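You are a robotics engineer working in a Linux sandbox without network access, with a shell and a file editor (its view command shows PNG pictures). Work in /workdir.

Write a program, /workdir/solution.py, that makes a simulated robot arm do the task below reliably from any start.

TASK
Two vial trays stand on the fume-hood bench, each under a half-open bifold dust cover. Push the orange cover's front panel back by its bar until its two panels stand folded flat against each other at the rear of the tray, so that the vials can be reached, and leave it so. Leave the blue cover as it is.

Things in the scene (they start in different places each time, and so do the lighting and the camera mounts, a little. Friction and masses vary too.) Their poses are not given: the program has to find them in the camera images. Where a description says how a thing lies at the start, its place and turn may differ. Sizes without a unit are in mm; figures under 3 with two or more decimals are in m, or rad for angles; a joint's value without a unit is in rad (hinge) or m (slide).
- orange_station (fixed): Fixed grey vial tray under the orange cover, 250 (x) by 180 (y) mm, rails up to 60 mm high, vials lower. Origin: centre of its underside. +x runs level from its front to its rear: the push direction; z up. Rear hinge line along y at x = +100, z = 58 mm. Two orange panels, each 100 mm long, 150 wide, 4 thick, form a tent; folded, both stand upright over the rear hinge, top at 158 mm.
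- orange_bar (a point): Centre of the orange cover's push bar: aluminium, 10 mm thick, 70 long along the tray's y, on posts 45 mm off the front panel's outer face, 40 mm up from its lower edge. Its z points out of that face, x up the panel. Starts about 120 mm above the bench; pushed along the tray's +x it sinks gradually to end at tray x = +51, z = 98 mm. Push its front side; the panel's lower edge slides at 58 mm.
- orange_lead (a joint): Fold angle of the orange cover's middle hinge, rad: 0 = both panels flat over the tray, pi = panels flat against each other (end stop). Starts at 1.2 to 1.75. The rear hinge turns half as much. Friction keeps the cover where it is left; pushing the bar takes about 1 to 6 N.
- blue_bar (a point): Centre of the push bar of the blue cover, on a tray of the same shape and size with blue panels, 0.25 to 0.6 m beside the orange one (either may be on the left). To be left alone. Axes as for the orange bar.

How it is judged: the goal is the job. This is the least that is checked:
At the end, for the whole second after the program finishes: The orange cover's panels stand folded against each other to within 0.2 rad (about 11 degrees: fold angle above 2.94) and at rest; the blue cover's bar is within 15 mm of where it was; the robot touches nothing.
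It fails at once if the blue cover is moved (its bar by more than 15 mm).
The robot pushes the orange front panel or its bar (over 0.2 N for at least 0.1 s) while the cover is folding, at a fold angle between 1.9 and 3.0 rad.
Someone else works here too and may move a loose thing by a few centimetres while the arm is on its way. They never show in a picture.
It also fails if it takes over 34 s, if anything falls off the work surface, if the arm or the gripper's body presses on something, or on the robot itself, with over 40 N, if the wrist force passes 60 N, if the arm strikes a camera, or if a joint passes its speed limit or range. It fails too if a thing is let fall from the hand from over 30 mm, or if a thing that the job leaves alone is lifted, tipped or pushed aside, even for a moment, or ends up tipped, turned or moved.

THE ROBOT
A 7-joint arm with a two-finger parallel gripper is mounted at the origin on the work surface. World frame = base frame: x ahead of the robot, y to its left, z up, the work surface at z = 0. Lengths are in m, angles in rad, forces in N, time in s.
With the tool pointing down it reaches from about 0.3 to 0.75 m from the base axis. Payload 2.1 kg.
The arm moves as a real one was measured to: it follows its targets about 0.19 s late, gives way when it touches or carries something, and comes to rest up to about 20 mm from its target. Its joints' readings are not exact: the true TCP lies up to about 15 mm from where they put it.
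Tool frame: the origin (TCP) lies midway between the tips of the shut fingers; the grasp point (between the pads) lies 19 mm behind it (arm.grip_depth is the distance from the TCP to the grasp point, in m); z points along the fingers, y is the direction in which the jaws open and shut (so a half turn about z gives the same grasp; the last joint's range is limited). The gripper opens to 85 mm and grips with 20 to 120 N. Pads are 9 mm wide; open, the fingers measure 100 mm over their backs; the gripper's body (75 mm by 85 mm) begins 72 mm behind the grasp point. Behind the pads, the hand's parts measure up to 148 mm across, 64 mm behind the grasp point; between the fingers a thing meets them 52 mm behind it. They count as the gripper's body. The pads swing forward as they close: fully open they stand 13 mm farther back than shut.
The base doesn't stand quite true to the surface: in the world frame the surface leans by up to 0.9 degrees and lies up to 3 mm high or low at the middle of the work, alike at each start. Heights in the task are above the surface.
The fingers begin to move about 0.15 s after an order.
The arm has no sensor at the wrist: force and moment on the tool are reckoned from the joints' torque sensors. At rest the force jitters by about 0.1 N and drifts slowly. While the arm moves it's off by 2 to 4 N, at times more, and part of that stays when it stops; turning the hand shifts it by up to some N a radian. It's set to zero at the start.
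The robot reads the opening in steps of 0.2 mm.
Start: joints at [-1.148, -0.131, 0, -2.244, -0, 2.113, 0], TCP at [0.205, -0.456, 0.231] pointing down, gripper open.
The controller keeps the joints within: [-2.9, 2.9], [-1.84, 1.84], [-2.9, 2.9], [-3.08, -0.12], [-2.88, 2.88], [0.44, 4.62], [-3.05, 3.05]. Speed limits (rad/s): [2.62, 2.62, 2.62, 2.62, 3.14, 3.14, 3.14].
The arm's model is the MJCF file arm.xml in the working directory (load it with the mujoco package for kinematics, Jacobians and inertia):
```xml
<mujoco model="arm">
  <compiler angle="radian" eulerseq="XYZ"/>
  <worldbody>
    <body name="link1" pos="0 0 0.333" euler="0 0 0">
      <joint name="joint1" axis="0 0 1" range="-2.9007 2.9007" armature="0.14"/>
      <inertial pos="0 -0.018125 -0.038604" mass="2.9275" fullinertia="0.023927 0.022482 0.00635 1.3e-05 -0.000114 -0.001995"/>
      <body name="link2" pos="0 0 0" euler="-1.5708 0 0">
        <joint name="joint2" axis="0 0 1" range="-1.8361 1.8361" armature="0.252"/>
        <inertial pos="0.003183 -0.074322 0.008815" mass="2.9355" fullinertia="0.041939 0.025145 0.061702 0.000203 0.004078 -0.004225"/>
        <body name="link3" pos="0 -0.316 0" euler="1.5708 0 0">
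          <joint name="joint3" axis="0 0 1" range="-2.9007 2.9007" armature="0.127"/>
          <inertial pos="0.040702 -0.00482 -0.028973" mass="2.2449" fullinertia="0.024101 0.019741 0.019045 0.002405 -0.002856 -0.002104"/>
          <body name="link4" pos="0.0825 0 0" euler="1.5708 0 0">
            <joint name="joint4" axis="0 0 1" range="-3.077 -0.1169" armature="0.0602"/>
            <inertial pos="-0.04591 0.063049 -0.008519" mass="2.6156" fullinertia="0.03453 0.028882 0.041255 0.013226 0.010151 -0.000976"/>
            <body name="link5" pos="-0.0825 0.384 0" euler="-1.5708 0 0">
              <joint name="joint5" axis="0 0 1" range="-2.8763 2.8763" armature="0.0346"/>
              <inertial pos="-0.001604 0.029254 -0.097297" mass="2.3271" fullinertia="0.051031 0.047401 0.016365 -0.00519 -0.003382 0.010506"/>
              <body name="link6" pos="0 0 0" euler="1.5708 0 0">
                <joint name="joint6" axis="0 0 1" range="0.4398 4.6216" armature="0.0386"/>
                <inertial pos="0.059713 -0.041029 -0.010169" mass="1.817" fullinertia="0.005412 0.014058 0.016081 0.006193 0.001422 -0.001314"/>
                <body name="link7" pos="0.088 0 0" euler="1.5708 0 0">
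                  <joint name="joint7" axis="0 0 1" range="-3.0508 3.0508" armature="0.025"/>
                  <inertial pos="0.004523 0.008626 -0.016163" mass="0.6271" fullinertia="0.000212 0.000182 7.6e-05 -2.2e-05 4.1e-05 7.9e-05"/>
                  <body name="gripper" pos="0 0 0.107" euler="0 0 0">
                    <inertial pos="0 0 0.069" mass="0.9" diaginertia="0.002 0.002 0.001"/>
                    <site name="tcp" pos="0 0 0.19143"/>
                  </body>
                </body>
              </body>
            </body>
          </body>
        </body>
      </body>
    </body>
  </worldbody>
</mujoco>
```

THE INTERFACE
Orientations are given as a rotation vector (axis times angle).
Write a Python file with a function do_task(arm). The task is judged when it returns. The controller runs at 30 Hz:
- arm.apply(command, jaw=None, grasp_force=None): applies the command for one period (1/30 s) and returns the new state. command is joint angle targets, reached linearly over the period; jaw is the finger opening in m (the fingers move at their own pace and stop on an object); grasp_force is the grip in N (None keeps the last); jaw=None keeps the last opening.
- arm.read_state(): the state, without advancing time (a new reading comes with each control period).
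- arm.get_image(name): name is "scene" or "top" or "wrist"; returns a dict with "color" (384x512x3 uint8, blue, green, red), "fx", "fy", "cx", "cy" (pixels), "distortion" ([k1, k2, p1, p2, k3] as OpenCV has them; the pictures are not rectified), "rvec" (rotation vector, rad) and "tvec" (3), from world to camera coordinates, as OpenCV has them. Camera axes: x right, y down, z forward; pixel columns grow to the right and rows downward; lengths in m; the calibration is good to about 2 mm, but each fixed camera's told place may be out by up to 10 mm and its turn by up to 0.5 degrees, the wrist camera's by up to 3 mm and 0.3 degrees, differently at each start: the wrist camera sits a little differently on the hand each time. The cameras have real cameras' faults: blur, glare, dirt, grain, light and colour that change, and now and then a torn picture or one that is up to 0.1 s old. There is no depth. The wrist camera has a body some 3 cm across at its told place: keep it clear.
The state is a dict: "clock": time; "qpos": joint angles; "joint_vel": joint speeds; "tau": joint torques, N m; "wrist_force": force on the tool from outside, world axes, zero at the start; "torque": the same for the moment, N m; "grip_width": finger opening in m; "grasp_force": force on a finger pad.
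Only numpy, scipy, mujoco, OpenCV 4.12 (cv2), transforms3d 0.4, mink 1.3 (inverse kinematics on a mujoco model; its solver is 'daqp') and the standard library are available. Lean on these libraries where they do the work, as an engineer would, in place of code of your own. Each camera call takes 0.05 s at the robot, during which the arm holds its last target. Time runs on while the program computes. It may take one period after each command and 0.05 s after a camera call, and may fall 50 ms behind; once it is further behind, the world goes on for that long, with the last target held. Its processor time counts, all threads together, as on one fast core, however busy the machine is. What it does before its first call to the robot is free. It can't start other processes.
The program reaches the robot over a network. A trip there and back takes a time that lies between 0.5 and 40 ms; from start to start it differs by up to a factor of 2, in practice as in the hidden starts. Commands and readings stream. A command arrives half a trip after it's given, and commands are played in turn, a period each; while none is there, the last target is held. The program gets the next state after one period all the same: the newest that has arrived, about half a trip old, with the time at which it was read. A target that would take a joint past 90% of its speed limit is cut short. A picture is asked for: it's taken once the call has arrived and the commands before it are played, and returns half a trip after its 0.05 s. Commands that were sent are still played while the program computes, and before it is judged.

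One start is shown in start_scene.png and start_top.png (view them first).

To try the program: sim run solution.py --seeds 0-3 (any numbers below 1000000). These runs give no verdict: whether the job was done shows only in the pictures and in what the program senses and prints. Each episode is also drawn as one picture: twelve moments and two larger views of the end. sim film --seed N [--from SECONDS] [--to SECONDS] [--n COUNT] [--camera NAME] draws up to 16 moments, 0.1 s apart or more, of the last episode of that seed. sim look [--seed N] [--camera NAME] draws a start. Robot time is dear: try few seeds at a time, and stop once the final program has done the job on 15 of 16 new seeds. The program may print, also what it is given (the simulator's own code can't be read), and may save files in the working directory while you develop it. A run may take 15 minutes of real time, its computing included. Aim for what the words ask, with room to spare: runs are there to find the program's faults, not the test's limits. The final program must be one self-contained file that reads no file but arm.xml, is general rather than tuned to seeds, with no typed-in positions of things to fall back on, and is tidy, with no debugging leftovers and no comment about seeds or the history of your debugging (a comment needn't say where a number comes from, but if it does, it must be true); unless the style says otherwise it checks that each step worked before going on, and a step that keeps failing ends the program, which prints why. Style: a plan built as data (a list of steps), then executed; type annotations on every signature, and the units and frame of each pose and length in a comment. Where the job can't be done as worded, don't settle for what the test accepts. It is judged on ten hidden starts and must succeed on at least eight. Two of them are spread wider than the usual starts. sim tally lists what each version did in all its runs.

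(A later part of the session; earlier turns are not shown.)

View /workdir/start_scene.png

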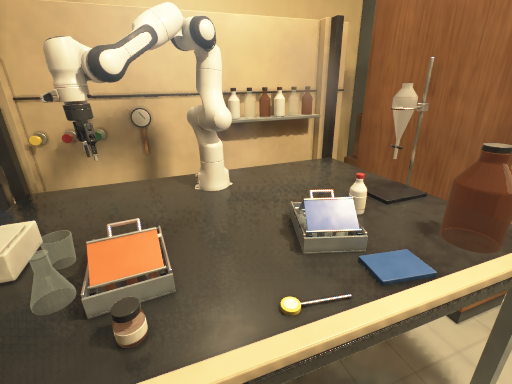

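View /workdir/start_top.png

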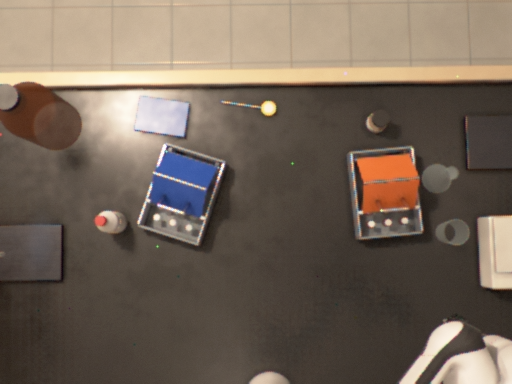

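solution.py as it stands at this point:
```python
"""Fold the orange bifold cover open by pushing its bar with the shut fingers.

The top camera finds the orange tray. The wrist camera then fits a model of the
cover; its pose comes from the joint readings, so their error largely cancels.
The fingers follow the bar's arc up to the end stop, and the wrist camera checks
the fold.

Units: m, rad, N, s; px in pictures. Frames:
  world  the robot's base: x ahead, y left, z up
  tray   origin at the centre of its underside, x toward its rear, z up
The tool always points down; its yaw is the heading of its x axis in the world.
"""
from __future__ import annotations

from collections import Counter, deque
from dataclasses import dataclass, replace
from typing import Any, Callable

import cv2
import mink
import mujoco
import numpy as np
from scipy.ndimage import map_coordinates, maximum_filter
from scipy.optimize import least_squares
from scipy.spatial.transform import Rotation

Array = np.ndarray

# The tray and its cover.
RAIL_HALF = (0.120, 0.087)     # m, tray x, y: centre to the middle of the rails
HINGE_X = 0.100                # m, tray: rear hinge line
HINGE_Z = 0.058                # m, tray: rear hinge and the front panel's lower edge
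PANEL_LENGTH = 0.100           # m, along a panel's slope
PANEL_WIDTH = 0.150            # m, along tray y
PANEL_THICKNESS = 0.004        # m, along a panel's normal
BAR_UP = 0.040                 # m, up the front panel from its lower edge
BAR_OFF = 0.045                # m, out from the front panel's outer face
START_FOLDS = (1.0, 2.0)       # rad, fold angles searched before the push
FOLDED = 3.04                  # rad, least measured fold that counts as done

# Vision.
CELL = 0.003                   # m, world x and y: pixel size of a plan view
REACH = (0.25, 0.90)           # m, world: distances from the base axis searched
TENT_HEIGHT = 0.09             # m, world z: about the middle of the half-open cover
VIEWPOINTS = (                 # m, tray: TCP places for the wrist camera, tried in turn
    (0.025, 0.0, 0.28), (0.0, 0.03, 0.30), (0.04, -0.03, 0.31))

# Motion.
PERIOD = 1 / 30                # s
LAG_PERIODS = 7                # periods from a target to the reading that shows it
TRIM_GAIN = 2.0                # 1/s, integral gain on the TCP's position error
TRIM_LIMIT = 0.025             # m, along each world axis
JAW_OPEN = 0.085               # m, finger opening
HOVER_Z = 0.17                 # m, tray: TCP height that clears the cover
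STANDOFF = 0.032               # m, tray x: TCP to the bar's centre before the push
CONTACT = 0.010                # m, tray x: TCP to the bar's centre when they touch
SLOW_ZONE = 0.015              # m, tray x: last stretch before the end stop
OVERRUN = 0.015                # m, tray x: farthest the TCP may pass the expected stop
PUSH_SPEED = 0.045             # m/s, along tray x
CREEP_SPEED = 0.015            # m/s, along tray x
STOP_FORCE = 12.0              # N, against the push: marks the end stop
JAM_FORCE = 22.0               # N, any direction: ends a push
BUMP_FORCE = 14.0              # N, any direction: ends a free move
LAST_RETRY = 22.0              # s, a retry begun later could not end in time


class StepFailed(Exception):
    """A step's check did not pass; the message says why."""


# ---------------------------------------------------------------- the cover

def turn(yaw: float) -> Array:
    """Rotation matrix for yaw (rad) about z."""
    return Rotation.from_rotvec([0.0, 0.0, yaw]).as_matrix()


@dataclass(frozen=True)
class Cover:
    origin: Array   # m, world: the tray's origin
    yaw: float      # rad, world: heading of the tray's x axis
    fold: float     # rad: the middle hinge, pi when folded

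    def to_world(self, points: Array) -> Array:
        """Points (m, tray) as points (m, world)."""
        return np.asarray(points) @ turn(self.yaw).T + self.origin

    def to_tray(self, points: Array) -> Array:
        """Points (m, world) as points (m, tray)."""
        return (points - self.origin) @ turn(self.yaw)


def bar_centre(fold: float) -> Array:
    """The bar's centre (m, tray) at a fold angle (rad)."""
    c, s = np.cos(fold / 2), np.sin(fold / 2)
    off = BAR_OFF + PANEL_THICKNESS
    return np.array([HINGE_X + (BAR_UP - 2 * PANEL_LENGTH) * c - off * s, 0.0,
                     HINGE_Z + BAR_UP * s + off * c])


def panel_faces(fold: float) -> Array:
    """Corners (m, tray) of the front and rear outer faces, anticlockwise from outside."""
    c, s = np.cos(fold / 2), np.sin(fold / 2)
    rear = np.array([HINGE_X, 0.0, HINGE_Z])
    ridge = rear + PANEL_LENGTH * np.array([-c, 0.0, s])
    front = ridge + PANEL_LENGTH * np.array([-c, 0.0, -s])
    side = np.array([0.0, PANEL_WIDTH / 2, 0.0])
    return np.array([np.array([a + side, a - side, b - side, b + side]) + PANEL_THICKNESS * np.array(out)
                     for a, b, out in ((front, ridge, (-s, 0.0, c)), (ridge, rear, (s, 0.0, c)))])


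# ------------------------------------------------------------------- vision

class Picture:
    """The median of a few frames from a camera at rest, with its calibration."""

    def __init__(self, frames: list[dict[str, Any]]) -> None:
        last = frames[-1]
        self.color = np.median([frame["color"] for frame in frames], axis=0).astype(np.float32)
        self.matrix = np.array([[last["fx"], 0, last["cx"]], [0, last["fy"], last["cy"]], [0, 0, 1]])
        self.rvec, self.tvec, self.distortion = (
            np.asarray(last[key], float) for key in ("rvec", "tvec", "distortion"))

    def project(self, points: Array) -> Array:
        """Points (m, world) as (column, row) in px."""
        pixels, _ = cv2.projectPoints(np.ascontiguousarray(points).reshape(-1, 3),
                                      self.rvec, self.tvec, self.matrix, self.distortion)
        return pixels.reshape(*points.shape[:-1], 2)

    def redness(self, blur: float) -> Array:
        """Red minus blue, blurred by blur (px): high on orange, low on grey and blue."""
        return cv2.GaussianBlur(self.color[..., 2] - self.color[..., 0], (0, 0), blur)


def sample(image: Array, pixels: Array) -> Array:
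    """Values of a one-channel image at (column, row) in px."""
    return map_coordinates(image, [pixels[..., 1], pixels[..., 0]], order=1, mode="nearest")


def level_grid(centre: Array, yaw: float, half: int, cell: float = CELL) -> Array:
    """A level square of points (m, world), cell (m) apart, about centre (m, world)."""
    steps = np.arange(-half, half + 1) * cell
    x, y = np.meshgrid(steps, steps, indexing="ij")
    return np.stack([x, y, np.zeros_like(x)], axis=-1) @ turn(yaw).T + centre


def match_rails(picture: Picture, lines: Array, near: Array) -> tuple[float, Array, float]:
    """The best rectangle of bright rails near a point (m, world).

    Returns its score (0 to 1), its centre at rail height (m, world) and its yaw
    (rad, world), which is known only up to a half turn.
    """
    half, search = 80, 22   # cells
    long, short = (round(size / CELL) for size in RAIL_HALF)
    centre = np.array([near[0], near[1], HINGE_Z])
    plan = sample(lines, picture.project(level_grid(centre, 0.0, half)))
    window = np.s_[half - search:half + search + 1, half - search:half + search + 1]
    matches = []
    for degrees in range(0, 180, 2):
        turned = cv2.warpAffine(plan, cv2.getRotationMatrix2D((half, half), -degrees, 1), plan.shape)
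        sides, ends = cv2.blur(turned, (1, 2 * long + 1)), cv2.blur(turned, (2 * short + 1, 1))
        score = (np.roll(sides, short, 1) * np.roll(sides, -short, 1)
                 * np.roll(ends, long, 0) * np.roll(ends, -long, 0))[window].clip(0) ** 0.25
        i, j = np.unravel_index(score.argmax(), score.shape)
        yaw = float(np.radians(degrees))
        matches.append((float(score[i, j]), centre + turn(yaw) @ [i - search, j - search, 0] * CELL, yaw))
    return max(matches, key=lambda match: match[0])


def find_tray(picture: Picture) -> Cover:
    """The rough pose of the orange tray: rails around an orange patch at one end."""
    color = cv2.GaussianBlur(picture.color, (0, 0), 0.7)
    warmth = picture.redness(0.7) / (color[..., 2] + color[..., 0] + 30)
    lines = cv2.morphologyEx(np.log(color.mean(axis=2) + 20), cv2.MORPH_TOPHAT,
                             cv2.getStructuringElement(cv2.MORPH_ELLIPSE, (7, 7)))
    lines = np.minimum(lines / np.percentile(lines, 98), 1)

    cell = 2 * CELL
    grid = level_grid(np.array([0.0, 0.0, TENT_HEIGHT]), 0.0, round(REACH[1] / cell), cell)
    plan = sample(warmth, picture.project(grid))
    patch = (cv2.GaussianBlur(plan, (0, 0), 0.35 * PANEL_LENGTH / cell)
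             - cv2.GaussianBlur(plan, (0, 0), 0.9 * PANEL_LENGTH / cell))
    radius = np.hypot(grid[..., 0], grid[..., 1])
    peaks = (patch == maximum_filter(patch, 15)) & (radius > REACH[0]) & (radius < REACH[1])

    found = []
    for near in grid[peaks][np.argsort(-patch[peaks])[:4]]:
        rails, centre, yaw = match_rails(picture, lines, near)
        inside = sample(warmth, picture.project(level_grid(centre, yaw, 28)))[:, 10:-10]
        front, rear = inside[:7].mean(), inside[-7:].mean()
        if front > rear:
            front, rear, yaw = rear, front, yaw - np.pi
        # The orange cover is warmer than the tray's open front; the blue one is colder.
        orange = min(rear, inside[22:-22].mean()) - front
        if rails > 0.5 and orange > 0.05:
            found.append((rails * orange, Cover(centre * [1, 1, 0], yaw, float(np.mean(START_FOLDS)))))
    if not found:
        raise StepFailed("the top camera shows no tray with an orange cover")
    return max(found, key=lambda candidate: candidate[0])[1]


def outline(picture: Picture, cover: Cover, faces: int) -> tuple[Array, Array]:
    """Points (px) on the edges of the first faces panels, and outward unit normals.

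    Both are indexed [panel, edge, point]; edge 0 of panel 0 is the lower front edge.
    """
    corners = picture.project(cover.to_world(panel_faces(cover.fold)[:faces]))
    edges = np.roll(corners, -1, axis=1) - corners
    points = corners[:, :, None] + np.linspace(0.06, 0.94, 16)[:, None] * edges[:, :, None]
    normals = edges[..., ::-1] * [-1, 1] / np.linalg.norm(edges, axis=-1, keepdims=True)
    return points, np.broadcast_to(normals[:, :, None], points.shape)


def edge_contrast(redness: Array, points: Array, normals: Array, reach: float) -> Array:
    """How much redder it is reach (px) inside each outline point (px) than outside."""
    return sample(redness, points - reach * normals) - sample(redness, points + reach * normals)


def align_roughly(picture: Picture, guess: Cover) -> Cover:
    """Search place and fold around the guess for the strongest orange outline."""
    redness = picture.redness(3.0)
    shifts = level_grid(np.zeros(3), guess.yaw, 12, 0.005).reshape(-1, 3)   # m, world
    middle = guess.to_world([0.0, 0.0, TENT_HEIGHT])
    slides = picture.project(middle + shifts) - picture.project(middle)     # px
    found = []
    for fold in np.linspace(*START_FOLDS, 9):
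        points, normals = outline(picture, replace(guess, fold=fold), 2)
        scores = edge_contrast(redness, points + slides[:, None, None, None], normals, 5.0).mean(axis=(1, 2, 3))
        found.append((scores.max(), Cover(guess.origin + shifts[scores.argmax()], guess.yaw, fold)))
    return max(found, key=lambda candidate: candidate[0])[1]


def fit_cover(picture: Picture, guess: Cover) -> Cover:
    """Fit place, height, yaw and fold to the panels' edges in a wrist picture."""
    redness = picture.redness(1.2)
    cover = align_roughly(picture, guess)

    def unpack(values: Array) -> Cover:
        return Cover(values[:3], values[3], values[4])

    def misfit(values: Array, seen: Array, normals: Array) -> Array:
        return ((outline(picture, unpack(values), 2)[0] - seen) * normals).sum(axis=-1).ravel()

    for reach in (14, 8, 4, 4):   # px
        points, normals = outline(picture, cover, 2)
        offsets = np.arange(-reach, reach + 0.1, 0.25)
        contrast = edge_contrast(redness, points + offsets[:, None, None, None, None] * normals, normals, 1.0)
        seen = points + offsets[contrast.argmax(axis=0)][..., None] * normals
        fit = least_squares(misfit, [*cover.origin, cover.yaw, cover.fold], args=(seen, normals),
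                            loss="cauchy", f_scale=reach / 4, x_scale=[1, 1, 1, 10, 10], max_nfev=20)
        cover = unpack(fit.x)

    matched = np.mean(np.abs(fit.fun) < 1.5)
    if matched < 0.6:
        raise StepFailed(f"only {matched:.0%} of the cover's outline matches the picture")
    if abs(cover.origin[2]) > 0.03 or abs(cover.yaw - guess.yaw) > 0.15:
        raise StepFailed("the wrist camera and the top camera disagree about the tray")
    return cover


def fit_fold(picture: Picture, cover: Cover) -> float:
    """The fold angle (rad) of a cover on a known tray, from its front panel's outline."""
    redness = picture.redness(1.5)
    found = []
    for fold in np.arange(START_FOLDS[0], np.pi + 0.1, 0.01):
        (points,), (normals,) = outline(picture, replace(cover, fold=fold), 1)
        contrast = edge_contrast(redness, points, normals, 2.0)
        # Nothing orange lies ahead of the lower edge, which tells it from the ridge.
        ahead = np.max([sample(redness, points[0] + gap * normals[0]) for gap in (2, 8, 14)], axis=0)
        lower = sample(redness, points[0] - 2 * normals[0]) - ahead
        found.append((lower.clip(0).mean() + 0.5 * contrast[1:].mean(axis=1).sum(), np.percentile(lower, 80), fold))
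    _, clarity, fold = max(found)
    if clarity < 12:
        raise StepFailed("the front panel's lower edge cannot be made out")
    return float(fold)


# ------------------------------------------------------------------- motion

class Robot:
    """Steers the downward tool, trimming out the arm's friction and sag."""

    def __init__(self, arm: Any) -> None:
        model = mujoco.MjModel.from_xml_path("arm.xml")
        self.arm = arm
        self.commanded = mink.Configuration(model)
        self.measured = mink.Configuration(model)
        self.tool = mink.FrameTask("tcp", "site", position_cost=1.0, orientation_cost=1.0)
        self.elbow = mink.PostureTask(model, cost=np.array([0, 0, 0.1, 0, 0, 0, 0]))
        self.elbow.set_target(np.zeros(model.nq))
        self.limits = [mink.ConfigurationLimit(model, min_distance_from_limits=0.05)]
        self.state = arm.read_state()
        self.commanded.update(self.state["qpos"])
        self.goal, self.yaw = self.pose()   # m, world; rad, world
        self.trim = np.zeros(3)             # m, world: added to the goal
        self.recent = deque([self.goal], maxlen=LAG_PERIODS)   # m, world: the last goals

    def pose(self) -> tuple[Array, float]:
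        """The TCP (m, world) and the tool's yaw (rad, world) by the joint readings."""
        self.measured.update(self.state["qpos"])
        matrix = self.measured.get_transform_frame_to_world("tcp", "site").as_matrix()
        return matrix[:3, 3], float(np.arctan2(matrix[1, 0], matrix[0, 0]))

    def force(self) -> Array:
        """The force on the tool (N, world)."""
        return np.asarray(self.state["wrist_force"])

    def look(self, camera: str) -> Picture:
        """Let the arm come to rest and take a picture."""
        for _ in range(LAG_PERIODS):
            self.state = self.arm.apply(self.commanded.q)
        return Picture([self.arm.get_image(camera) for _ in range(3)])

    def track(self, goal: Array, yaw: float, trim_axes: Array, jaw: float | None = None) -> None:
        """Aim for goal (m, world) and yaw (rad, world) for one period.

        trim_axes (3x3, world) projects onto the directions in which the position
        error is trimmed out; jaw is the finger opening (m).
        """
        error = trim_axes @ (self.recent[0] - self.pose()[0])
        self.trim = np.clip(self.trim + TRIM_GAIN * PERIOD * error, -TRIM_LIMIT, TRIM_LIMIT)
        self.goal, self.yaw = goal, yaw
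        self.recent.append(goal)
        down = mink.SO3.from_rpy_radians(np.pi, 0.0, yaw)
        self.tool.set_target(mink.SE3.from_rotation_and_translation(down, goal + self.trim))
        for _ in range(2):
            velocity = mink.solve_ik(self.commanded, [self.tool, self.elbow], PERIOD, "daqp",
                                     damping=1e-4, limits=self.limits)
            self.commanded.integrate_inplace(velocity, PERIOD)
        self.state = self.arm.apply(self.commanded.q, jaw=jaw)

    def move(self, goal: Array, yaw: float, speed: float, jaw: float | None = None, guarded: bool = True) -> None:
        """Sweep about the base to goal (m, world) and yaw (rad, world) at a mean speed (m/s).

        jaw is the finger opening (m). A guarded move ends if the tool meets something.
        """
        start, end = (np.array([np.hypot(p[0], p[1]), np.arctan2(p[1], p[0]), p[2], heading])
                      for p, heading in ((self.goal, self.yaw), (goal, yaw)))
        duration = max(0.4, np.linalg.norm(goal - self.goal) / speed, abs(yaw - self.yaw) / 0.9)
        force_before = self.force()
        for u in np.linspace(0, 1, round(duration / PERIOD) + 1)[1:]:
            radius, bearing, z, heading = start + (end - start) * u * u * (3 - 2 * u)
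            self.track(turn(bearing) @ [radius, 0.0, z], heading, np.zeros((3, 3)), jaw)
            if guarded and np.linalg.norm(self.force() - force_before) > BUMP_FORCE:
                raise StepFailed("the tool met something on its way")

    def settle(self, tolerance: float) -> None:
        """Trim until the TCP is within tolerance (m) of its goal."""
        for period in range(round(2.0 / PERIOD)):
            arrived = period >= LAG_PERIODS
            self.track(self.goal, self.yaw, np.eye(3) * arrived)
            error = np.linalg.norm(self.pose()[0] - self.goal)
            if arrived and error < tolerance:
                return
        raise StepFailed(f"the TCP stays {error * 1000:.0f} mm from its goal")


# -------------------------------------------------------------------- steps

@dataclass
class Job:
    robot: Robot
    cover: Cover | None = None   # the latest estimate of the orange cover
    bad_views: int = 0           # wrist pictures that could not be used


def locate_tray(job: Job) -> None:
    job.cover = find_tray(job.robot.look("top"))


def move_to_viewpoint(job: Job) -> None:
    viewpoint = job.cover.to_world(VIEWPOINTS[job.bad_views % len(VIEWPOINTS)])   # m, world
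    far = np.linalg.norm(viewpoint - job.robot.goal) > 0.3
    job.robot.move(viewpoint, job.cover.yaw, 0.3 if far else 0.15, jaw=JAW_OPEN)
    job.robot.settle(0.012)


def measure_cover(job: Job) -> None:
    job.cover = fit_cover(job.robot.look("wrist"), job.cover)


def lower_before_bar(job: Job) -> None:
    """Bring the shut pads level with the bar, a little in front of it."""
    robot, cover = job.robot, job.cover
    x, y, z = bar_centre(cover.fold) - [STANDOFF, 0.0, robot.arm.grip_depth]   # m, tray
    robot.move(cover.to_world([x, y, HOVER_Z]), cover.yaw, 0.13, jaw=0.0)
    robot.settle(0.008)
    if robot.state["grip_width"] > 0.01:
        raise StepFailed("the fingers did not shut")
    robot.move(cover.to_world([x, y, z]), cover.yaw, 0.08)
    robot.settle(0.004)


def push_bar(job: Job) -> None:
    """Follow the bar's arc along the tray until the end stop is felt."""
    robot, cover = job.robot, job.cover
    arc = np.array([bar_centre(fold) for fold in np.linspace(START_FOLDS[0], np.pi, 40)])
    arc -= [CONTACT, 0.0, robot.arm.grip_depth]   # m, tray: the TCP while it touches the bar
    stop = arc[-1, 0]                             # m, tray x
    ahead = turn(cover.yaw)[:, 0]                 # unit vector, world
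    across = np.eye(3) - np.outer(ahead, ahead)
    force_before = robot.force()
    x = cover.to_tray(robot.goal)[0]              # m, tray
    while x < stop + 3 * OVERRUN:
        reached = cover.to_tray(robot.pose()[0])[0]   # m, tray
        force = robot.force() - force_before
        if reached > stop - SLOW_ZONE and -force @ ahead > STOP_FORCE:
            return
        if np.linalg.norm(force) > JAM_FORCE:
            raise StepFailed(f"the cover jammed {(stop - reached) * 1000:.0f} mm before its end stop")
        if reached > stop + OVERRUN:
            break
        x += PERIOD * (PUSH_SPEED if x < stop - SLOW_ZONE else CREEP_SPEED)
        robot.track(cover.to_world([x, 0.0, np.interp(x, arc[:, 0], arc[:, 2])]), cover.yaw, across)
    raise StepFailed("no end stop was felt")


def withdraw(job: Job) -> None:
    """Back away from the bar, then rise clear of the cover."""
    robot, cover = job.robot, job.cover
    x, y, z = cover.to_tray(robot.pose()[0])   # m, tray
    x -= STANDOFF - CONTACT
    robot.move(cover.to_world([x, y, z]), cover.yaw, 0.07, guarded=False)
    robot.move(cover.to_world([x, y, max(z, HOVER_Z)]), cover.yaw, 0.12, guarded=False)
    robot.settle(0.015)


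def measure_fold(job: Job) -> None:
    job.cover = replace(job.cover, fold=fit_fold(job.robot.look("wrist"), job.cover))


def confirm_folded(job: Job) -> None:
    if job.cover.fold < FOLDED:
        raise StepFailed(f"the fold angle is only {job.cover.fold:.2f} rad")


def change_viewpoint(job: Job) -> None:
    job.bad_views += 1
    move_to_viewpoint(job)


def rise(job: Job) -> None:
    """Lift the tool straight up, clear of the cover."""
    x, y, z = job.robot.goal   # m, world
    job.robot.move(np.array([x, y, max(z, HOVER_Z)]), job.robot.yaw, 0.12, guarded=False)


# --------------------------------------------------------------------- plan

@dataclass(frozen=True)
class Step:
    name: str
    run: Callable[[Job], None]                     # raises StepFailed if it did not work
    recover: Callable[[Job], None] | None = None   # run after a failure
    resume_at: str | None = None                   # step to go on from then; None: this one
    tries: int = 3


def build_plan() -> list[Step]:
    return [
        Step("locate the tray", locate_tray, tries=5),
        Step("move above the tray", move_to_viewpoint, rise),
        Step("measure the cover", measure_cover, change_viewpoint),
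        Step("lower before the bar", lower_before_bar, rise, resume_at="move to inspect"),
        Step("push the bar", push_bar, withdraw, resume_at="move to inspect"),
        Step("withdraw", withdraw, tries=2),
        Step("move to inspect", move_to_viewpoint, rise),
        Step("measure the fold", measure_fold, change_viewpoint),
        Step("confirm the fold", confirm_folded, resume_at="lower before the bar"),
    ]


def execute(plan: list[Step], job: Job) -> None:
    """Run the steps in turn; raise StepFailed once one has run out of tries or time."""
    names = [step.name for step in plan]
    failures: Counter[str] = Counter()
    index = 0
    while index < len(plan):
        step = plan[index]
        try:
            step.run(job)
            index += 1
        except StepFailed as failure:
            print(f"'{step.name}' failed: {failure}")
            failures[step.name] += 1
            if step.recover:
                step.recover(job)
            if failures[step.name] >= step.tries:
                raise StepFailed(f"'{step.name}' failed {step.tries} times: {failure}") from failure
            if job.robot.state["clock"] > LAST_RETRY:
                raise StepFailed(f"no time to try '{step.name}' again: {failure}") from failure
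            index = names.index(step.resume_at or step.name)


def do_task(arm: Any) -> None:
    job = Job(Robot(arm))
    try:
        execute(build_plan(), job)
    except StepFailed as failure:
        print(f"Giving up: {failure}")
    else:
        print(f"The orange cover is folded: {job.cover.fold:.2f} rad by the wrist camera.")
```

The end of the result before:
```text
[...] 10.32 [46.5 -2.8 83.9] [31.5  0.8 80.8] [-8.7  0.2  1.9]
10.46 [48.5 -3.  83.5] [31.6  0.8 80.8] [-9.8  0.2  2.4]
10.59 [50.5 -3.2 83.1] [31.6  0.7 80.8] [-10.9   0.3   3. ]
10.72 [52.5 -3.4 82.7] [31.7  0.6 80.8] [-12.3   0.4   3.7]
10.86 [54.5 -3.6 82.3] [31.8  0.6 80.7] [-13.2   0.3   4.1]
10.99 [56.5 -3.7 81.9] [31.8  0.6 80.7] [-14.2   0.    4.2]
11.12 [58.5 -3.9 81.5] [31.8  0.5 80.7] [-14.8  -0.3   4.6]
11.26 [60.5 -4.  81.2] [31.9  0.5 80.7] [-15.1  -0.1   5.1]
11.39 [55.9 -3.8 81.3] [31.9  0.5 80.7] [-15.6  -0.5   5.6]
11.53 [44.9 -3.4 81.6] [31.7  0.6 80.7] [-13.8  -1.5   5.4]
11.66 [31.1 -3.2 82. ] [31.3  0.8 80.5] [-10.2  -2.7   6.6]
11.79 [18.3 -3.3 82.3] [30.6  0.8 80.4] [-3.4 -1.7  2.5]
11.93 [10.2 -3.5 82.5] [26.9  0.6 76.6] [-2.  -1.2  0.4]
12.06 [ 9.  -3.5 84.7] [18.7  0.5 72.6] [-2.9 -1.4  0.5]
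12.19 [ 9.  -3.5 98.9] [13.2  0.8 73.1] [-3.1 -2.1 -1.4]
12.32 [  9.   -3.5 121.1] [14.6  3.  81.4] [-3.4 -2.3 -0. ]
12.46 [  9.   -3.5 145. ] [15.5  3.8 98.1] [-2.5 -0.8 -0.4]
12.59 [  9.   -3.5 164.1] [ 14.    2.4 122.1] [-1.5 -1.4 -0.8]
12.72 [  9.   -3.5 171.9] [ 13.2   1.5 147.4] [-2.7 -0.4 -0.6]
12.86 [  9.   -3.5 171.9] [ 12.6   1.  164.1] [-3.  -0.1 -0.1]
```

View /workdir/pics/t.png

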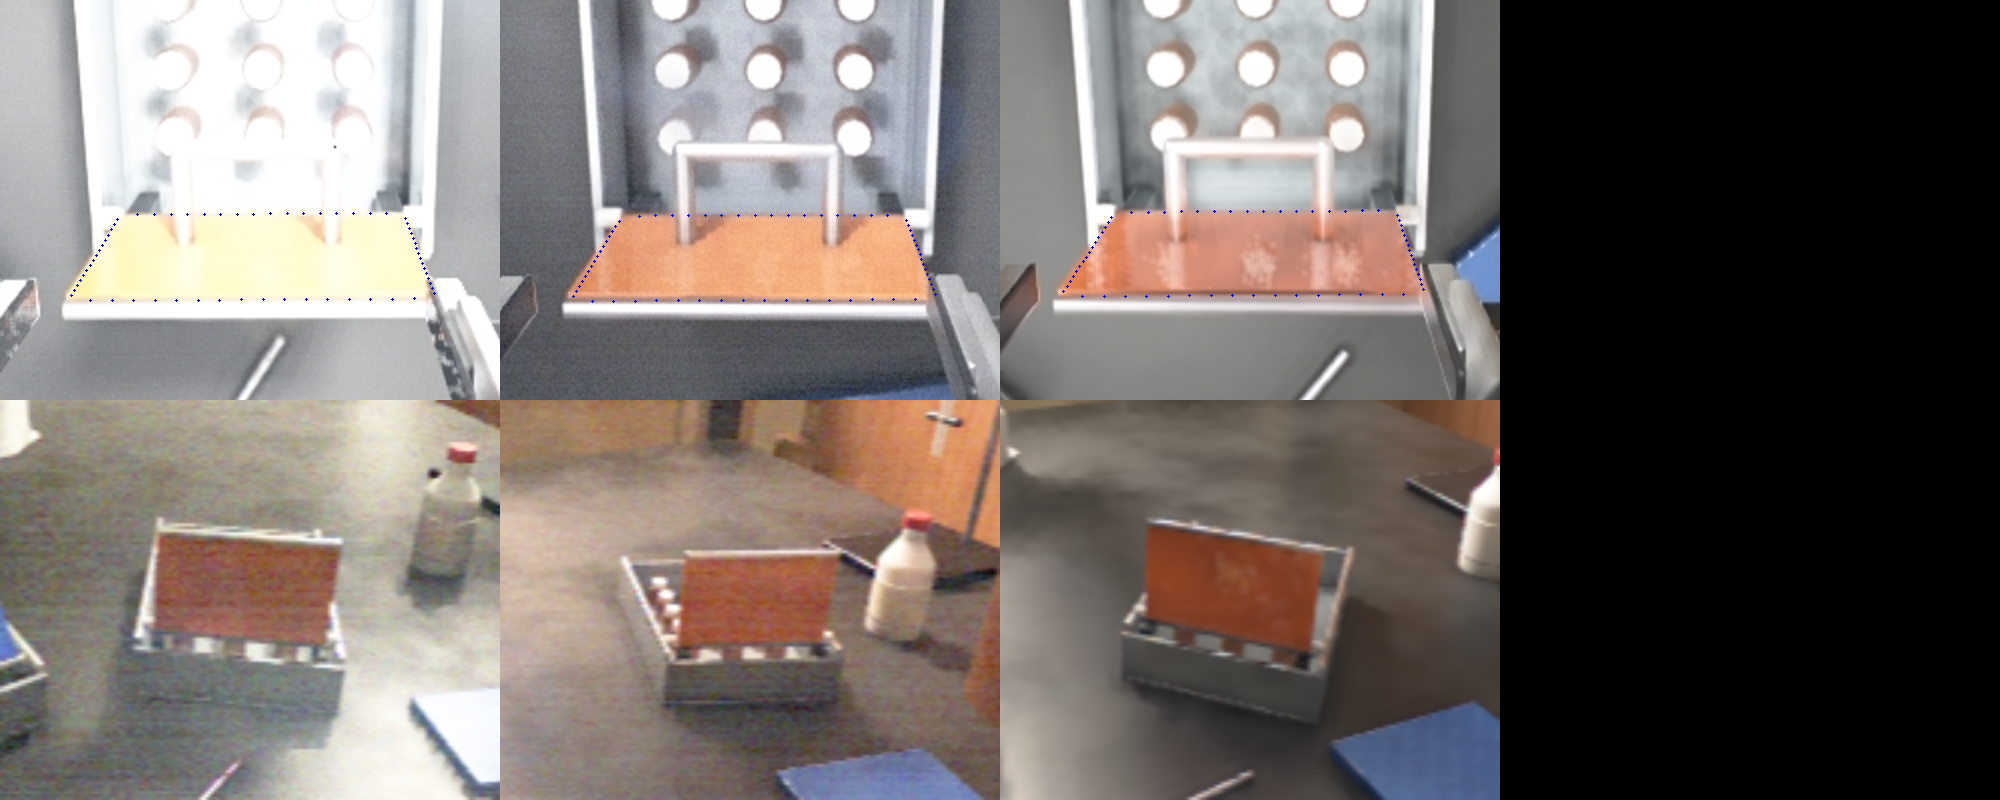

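```bash
cd /workdir; python - <<'E'
s=open('solution.py').read()
def rep(a,b):
    global s
    assert s.count(a)==1,a
    s=s.replace(a,b)
rep("STANDOFF = 0.032 ","STANDOFF = 0.042 ")
rep("CONTACT = 0.010 ","CONTACT = 0.020 ")
rep("SLOW_ZONE = 0.015              # m, tray x: last stretch before the end stop\nOVERRUN = 0.015                # m, tray x: farthest the TCP may pass the expected stop\n",
"STOP_WINDOW = 0.015            # m, tray x: how far from its expected place the stop may lie\nMAX_LEAD = 0.060               # m, tray x: farthest the goal may pass the expected stop\nBACK_OFF_LIFT = 0.008          # m, tray z: makes up for the tool's dip as the push unloads\n")
rep("x < stop + 3 * OVERRUN","x < stop + MAX_LEAD")
rep("stop + OVERRUN","stop + STOP_WINDOW")
rep("reached > stop - SLOW_ZONE","reached > stop - STOP_WINDOW")
rep("PUSH_SPEED if x < stop - SLOW_ZONE else","PUSH_SPEED if x < stop else")
rep("cover.to_world([x, y, z]), cover.yaw, 0.07","cover.to_world([x, y, z + BACK_OFF_LIFT]), cover.yaw, 0.07")
rep("HOVER_Z = 0.17 ","VIEW_RADIUS = 0.71             # m, world: farthest viewpoint from the base axis\nHOVER_Z = 0.17 ")
rep("    far = np.linalg","    viewpoint[:2] *= min(1.0, VIEW_RADIUS / np.linalg.norm(viewpoint[:2]))\n    far = np.linalg")
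rep("job.cover.yaw, 0.3 if far","job.cover.yaw, 0.27 if far")
open('solution.py','w').write(s)
E
cat > dev/stress.py <<'E'
import sys; sys.path.insert(0,'.')
import pickle,glob,cv2,numpy as np, solution as S
rng=np.random.default_rng(0)
def deg(fr,k):
    out=[]
    c=rng.uniform([150,60],[330,220])
    for p in fr:
        x=p['color'].astype(np.float32)
        if k=='bright': x=x*1.7
        if k=='dark': x=x*.35+rng.normal(0,6,x.shape)
        if k=='haze': x=x*.45+[140,125,110]
        if k=='blur': x=cv2.GaussianBlur(x,(0,0),1.5 if p['fx']>450 else 3)
        if k=='noise': x=x+rng.normal(0,30,x.shape)
        if k=='warm': x=x*[.65,1,1.25]
        if k=='glare':
            Y,X=np.mgrid[:384,:512]; x=x+(230*np.exp(-((X-c[0])**2+(Y-c[1])**2)/2/45**2))[...,None]
        out.append(dict(p,color=x.clip(0,255)))
    return S.Picture(out)
K=['none','bright','dark','haze','blur','noise','warm','glare']
for f in sorted(glob.glob('data/r_*'))[:3]+sorted(glob.glob('data/v_*')):
    D=pickle.load(open(f,'rb'))
    if 'r_' in f: P=[p for _,p in D[1]]; top,w,e=P[:3],P[3:6],P[6:9]
    else: top,w,e=D['top'],D['w'][0][0],None
    g=S.find_tray(S.Picture(top)); c0=S.fit_cover(S.Picture(w),g); print(f)
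    for k in K:
        r=k.ljust(7)
        try: t=S.find_tray(deg(top,k)); r+=' top %3.0fmm %3.0fdeg'%(np.linalg.norm(t.origin-g.origin)*1e3,np.degrees(t.yaw-g.yaw))
        except S.StepFailed as x: r+=' TOPFAIL'
        try: c=S.fit_cover(deg(w,k),g); r+=' bar '+str(((c.to_world(S.bar_centre(c.fold))-c0.to_world(S.bar_centre(c0.fold)))*1e3).round())
        except S.StepFailed as x: r+=' FAIL '+str(x)
        if e:
            try: r+=' fold %.2f'%S.fit_fold(deg(e,k),c0)
            except S.StepFailed as x: r+=' FOLDFAIL'
        print('  ',r)
    if e: print('   max force in free moves',max(np.linalg.norm(st['wrist_force']) for q,st in D[0] if st['clock']<6))
E
python dev/stress.py
cat > dev/reach.py <<'E'
import sys; sys.path.insert(0,'.')
import numpy as np, solution as S, itertools
class A:
    grip_depth=.0187
    def __init__(s): s.q=np.array([-1.148,-.124,0,-2.243,0,2.113,0]); s.Q=[s.q]; s.t=0
    def read_state(s): return dict(qpos=s.q,clock=s.t,wrist_force=np.zeros(3),grip_width=0)
    def apply(s,q,jaw=None): s.Q.append(q.copy()); s.q=s.Q[max(0,len(s.Q)-6)]; s.t+=1/30; return s.read_state()
for x,y,yaw in itertools.product([.40,.68],[-.4,0,.4],[-1.1,1.1]):
    a=A(); j=S.Job(S.Robot(a),S.Cover(np.array([x,y,0]),yaw,1.2)); msg=''
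    try: S.move_to_viewpoint(j); S.lower_before_bar(j); S.push_bar(j)
    except S.StepFailed as e: msg=e
    Q=np.array(a.Q); print(x,y,yaw,round(a.t,1),(abs(np.diff(Q,axis=0)).max(0)*30/[2.62,2.62,2.62,2.62,3.14,3.14,3.14]).max().round(2),Q[:,3].min().round(2),Q[:,3].max().round(2),abs(Q[:,6]).max().round(2),msg)
E
python dev/reach.py
```

```text
data/r_1799216868.pkl1428
   none    top   0mm   0deg bar [0. 0. 0.] fold 3.15
   bright  top   2mm  -2deg FAIL the wrist camera and the top camera disagree about the tray FOLDFAIL
   dark    top 365mm -138deg bar [ 0. -0. -1.] fold 3.15
   haze    top   2mm   0deg bar [0. 0. 0.] fold 3.15
   blur    top   0mm   0deg bar [ 0. -0. -0.] fold 3.15
   noise   top 325mm  42deg bar [ 1. -0. -1.] fold 3.15
   warm    top   2mm  -2deg bar [-0. -1. -1.] fold 3.15
   glare   TOPFAIL bar [ 0. -1. -2.] fold 3.15
   max force in free moves 4.69221518556924
data/r_1799216869.pkl2778
   none    top   0mm   0deg bar [0. 0. 0.] fold 3.16
   bright  top   2mm   0deg FAIL only 48% of the cover's outline matches the picture fold 3.18
   dark    top   1mm   2deg bar [ 0.  0. -0.] fold 3.16
   haze    top   2mm   0deg bar [0. 0. 0.] fold 3.16
   blur    top   2mm   2deg bar [ 0. -0.  0.] fold 3.16
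   noise   top   0mm   0deg bar [-1.  0.  0.] fold 3.16
   warm    top   2mm   2deg bar [-1.  1.  2.] fold 3.16
   glare   TOPFAIL bar [-1.  0.  1.] fold 3.16
   max force in free moves 4.394343528509756
data/r_1799216871.pkl1773
   none    top   0mm   0deg bar [0. 0. 0.] fold 3.15
   bright  top   2mm   0deg bar [ 3. -2. -6.] fold 3.16
   dark    top   2mm   0deg bar [ 0. -0. -1.] fold 3.15
   haze    top   2mm   0deg bar [0. 0. 0.] fold 3.15
   blur    top   0mm   0deg bar [ 0. -0. -1.] fold 3.15
   noise   top   2mm   0deg bar [ 0. -0. -0.] fold 3.15
   warm    top   1mm   0deg bar [-1.  1.  1.] fold 3.15
   glare   TOPFAIL FAIL only 58% of the cover's outline matches the picture fold 3.15
   max force in free moves 3.9068900407351292
data/v_-1245.pkl
   none    top   0mm   0deg bar [0. 0. 0.]
   bright  top   1mm   0deg FAIL only 58% of the cover's outline matches the picture
   dark    top   1mm   0deg bar [-0.  0. -0.]
   haze    top   1mm   0deg bar [0. 0. 0.]
   blur    top   1mm   2deg bar [ 0.  0. -0.]
   noise   top   1mm   0deg bar [-0.  0.  0.]
   warm    top 464mm   6deg bar [-1. -0.  2.]
   glare   top   0mm   0deg bar [-1. -0.  1.]
data/v_-1793.pkl
   none    top   0mm   0deg bar [0. 0. 0.]
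   bright  top   2mm   2deg bar [-2.  1.  5.]
   dark    top   0mm   0deg bar [ 0. -0. -0.]
   haze    top   2mm   0deg bar [0. 0. 0.]
   blur    top   2mm   2deg bar [ 1. -0. -0.]
   noise   top   1mm   0deg bar [ 0. -0. -0.]
   warm    top   1mm   2deg bar [ 1.  0. -1.]
   glare   top   2mm   2deg bar [-0.  0.  0.]
data/v_2018.pkl
   none    top   0mm   0deg bar [0. 0. 0.]
   bright  top  24mm   2deg FAIL only 48% of the cover's outline matches the picture
   dark    top   2mm   0deg bar [ 0. -0. -1.]
   haze    top   2mm   0deg bar [0. 0. 0.]
   blur    top   4mm   0deg bar [ 0. -0.  0.]
   noise   top   4mm   0deg bar [ 0. -0. -1.]
   warm    top   0mm   0deg bar [-1.  1.  3.]
   glare   top   1mm   0deg FAIL only 46% of the cover's outline matches the picture
data/v_2778.pkl
   none    top   0mm   0deg bar [0. 0. 0.]
   bright  top   2mm   2deg FAIL only 49% of the cover's outline matches the picture
   dark    top   0mm   0deg bar [-0. -0. -0.]
   haze    top   1mm   0deg bar [0. 0. 0.]
   blur    top   2mm   2deg bar [ 0. -0. -0.]
   noise   top 574mm  -2deg bar [-1. -0. -0.]
   warm    top   0mm   0deg bar [-1.  1.  1.]
   glare   top   1mm   0deg bar [-2. -2.  7.]
0.4 -0.4 -1.1 8.5 0.26 -2.48 -1.84 0.38 no end stop was felt
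0.4 -0.4 1.1 9.5 0.35 -2.25 -1.94 2.05 no end stop was felt
0.4 0 -1.1 8.8 0.35 -2.81 -2.24 1.35 no end stop was felt
0.4 0 1.1 9.5 0.28 -2.81 -2.24 1.35 no end stop was felt
0.4 0.4 -1.1 10.2 0.34 -2.25 -1.94 2.05 no end stop was felt
0.4 0.4 1.1 10.4 0.33 -2.48 -1.84 0.38 no end stop was felt
0.68 -0.4 -1.1 11.1 17.26 -2.25 -0.18 0.65 no end stop was felt
0.68 -0.4 1.1 9.7 1.02 -2.25 -0.47 1.76 no end stop was felt
0.68 0 -1.1 9.5 0.26 -2.25 -1.35 1.24 no end stop was felt
0.68 0 1.1 9.6 0.27 -2.25 -1.35 1.24 no end stop was felt
0.68 0.4 -1.1 10.5 1.02 -2.25 -0.47 1.76 no end stop was felt
0.68 0.4 1.1 13.0 17.26 -2.25 -0.18 0.65 no end stop was felt
```

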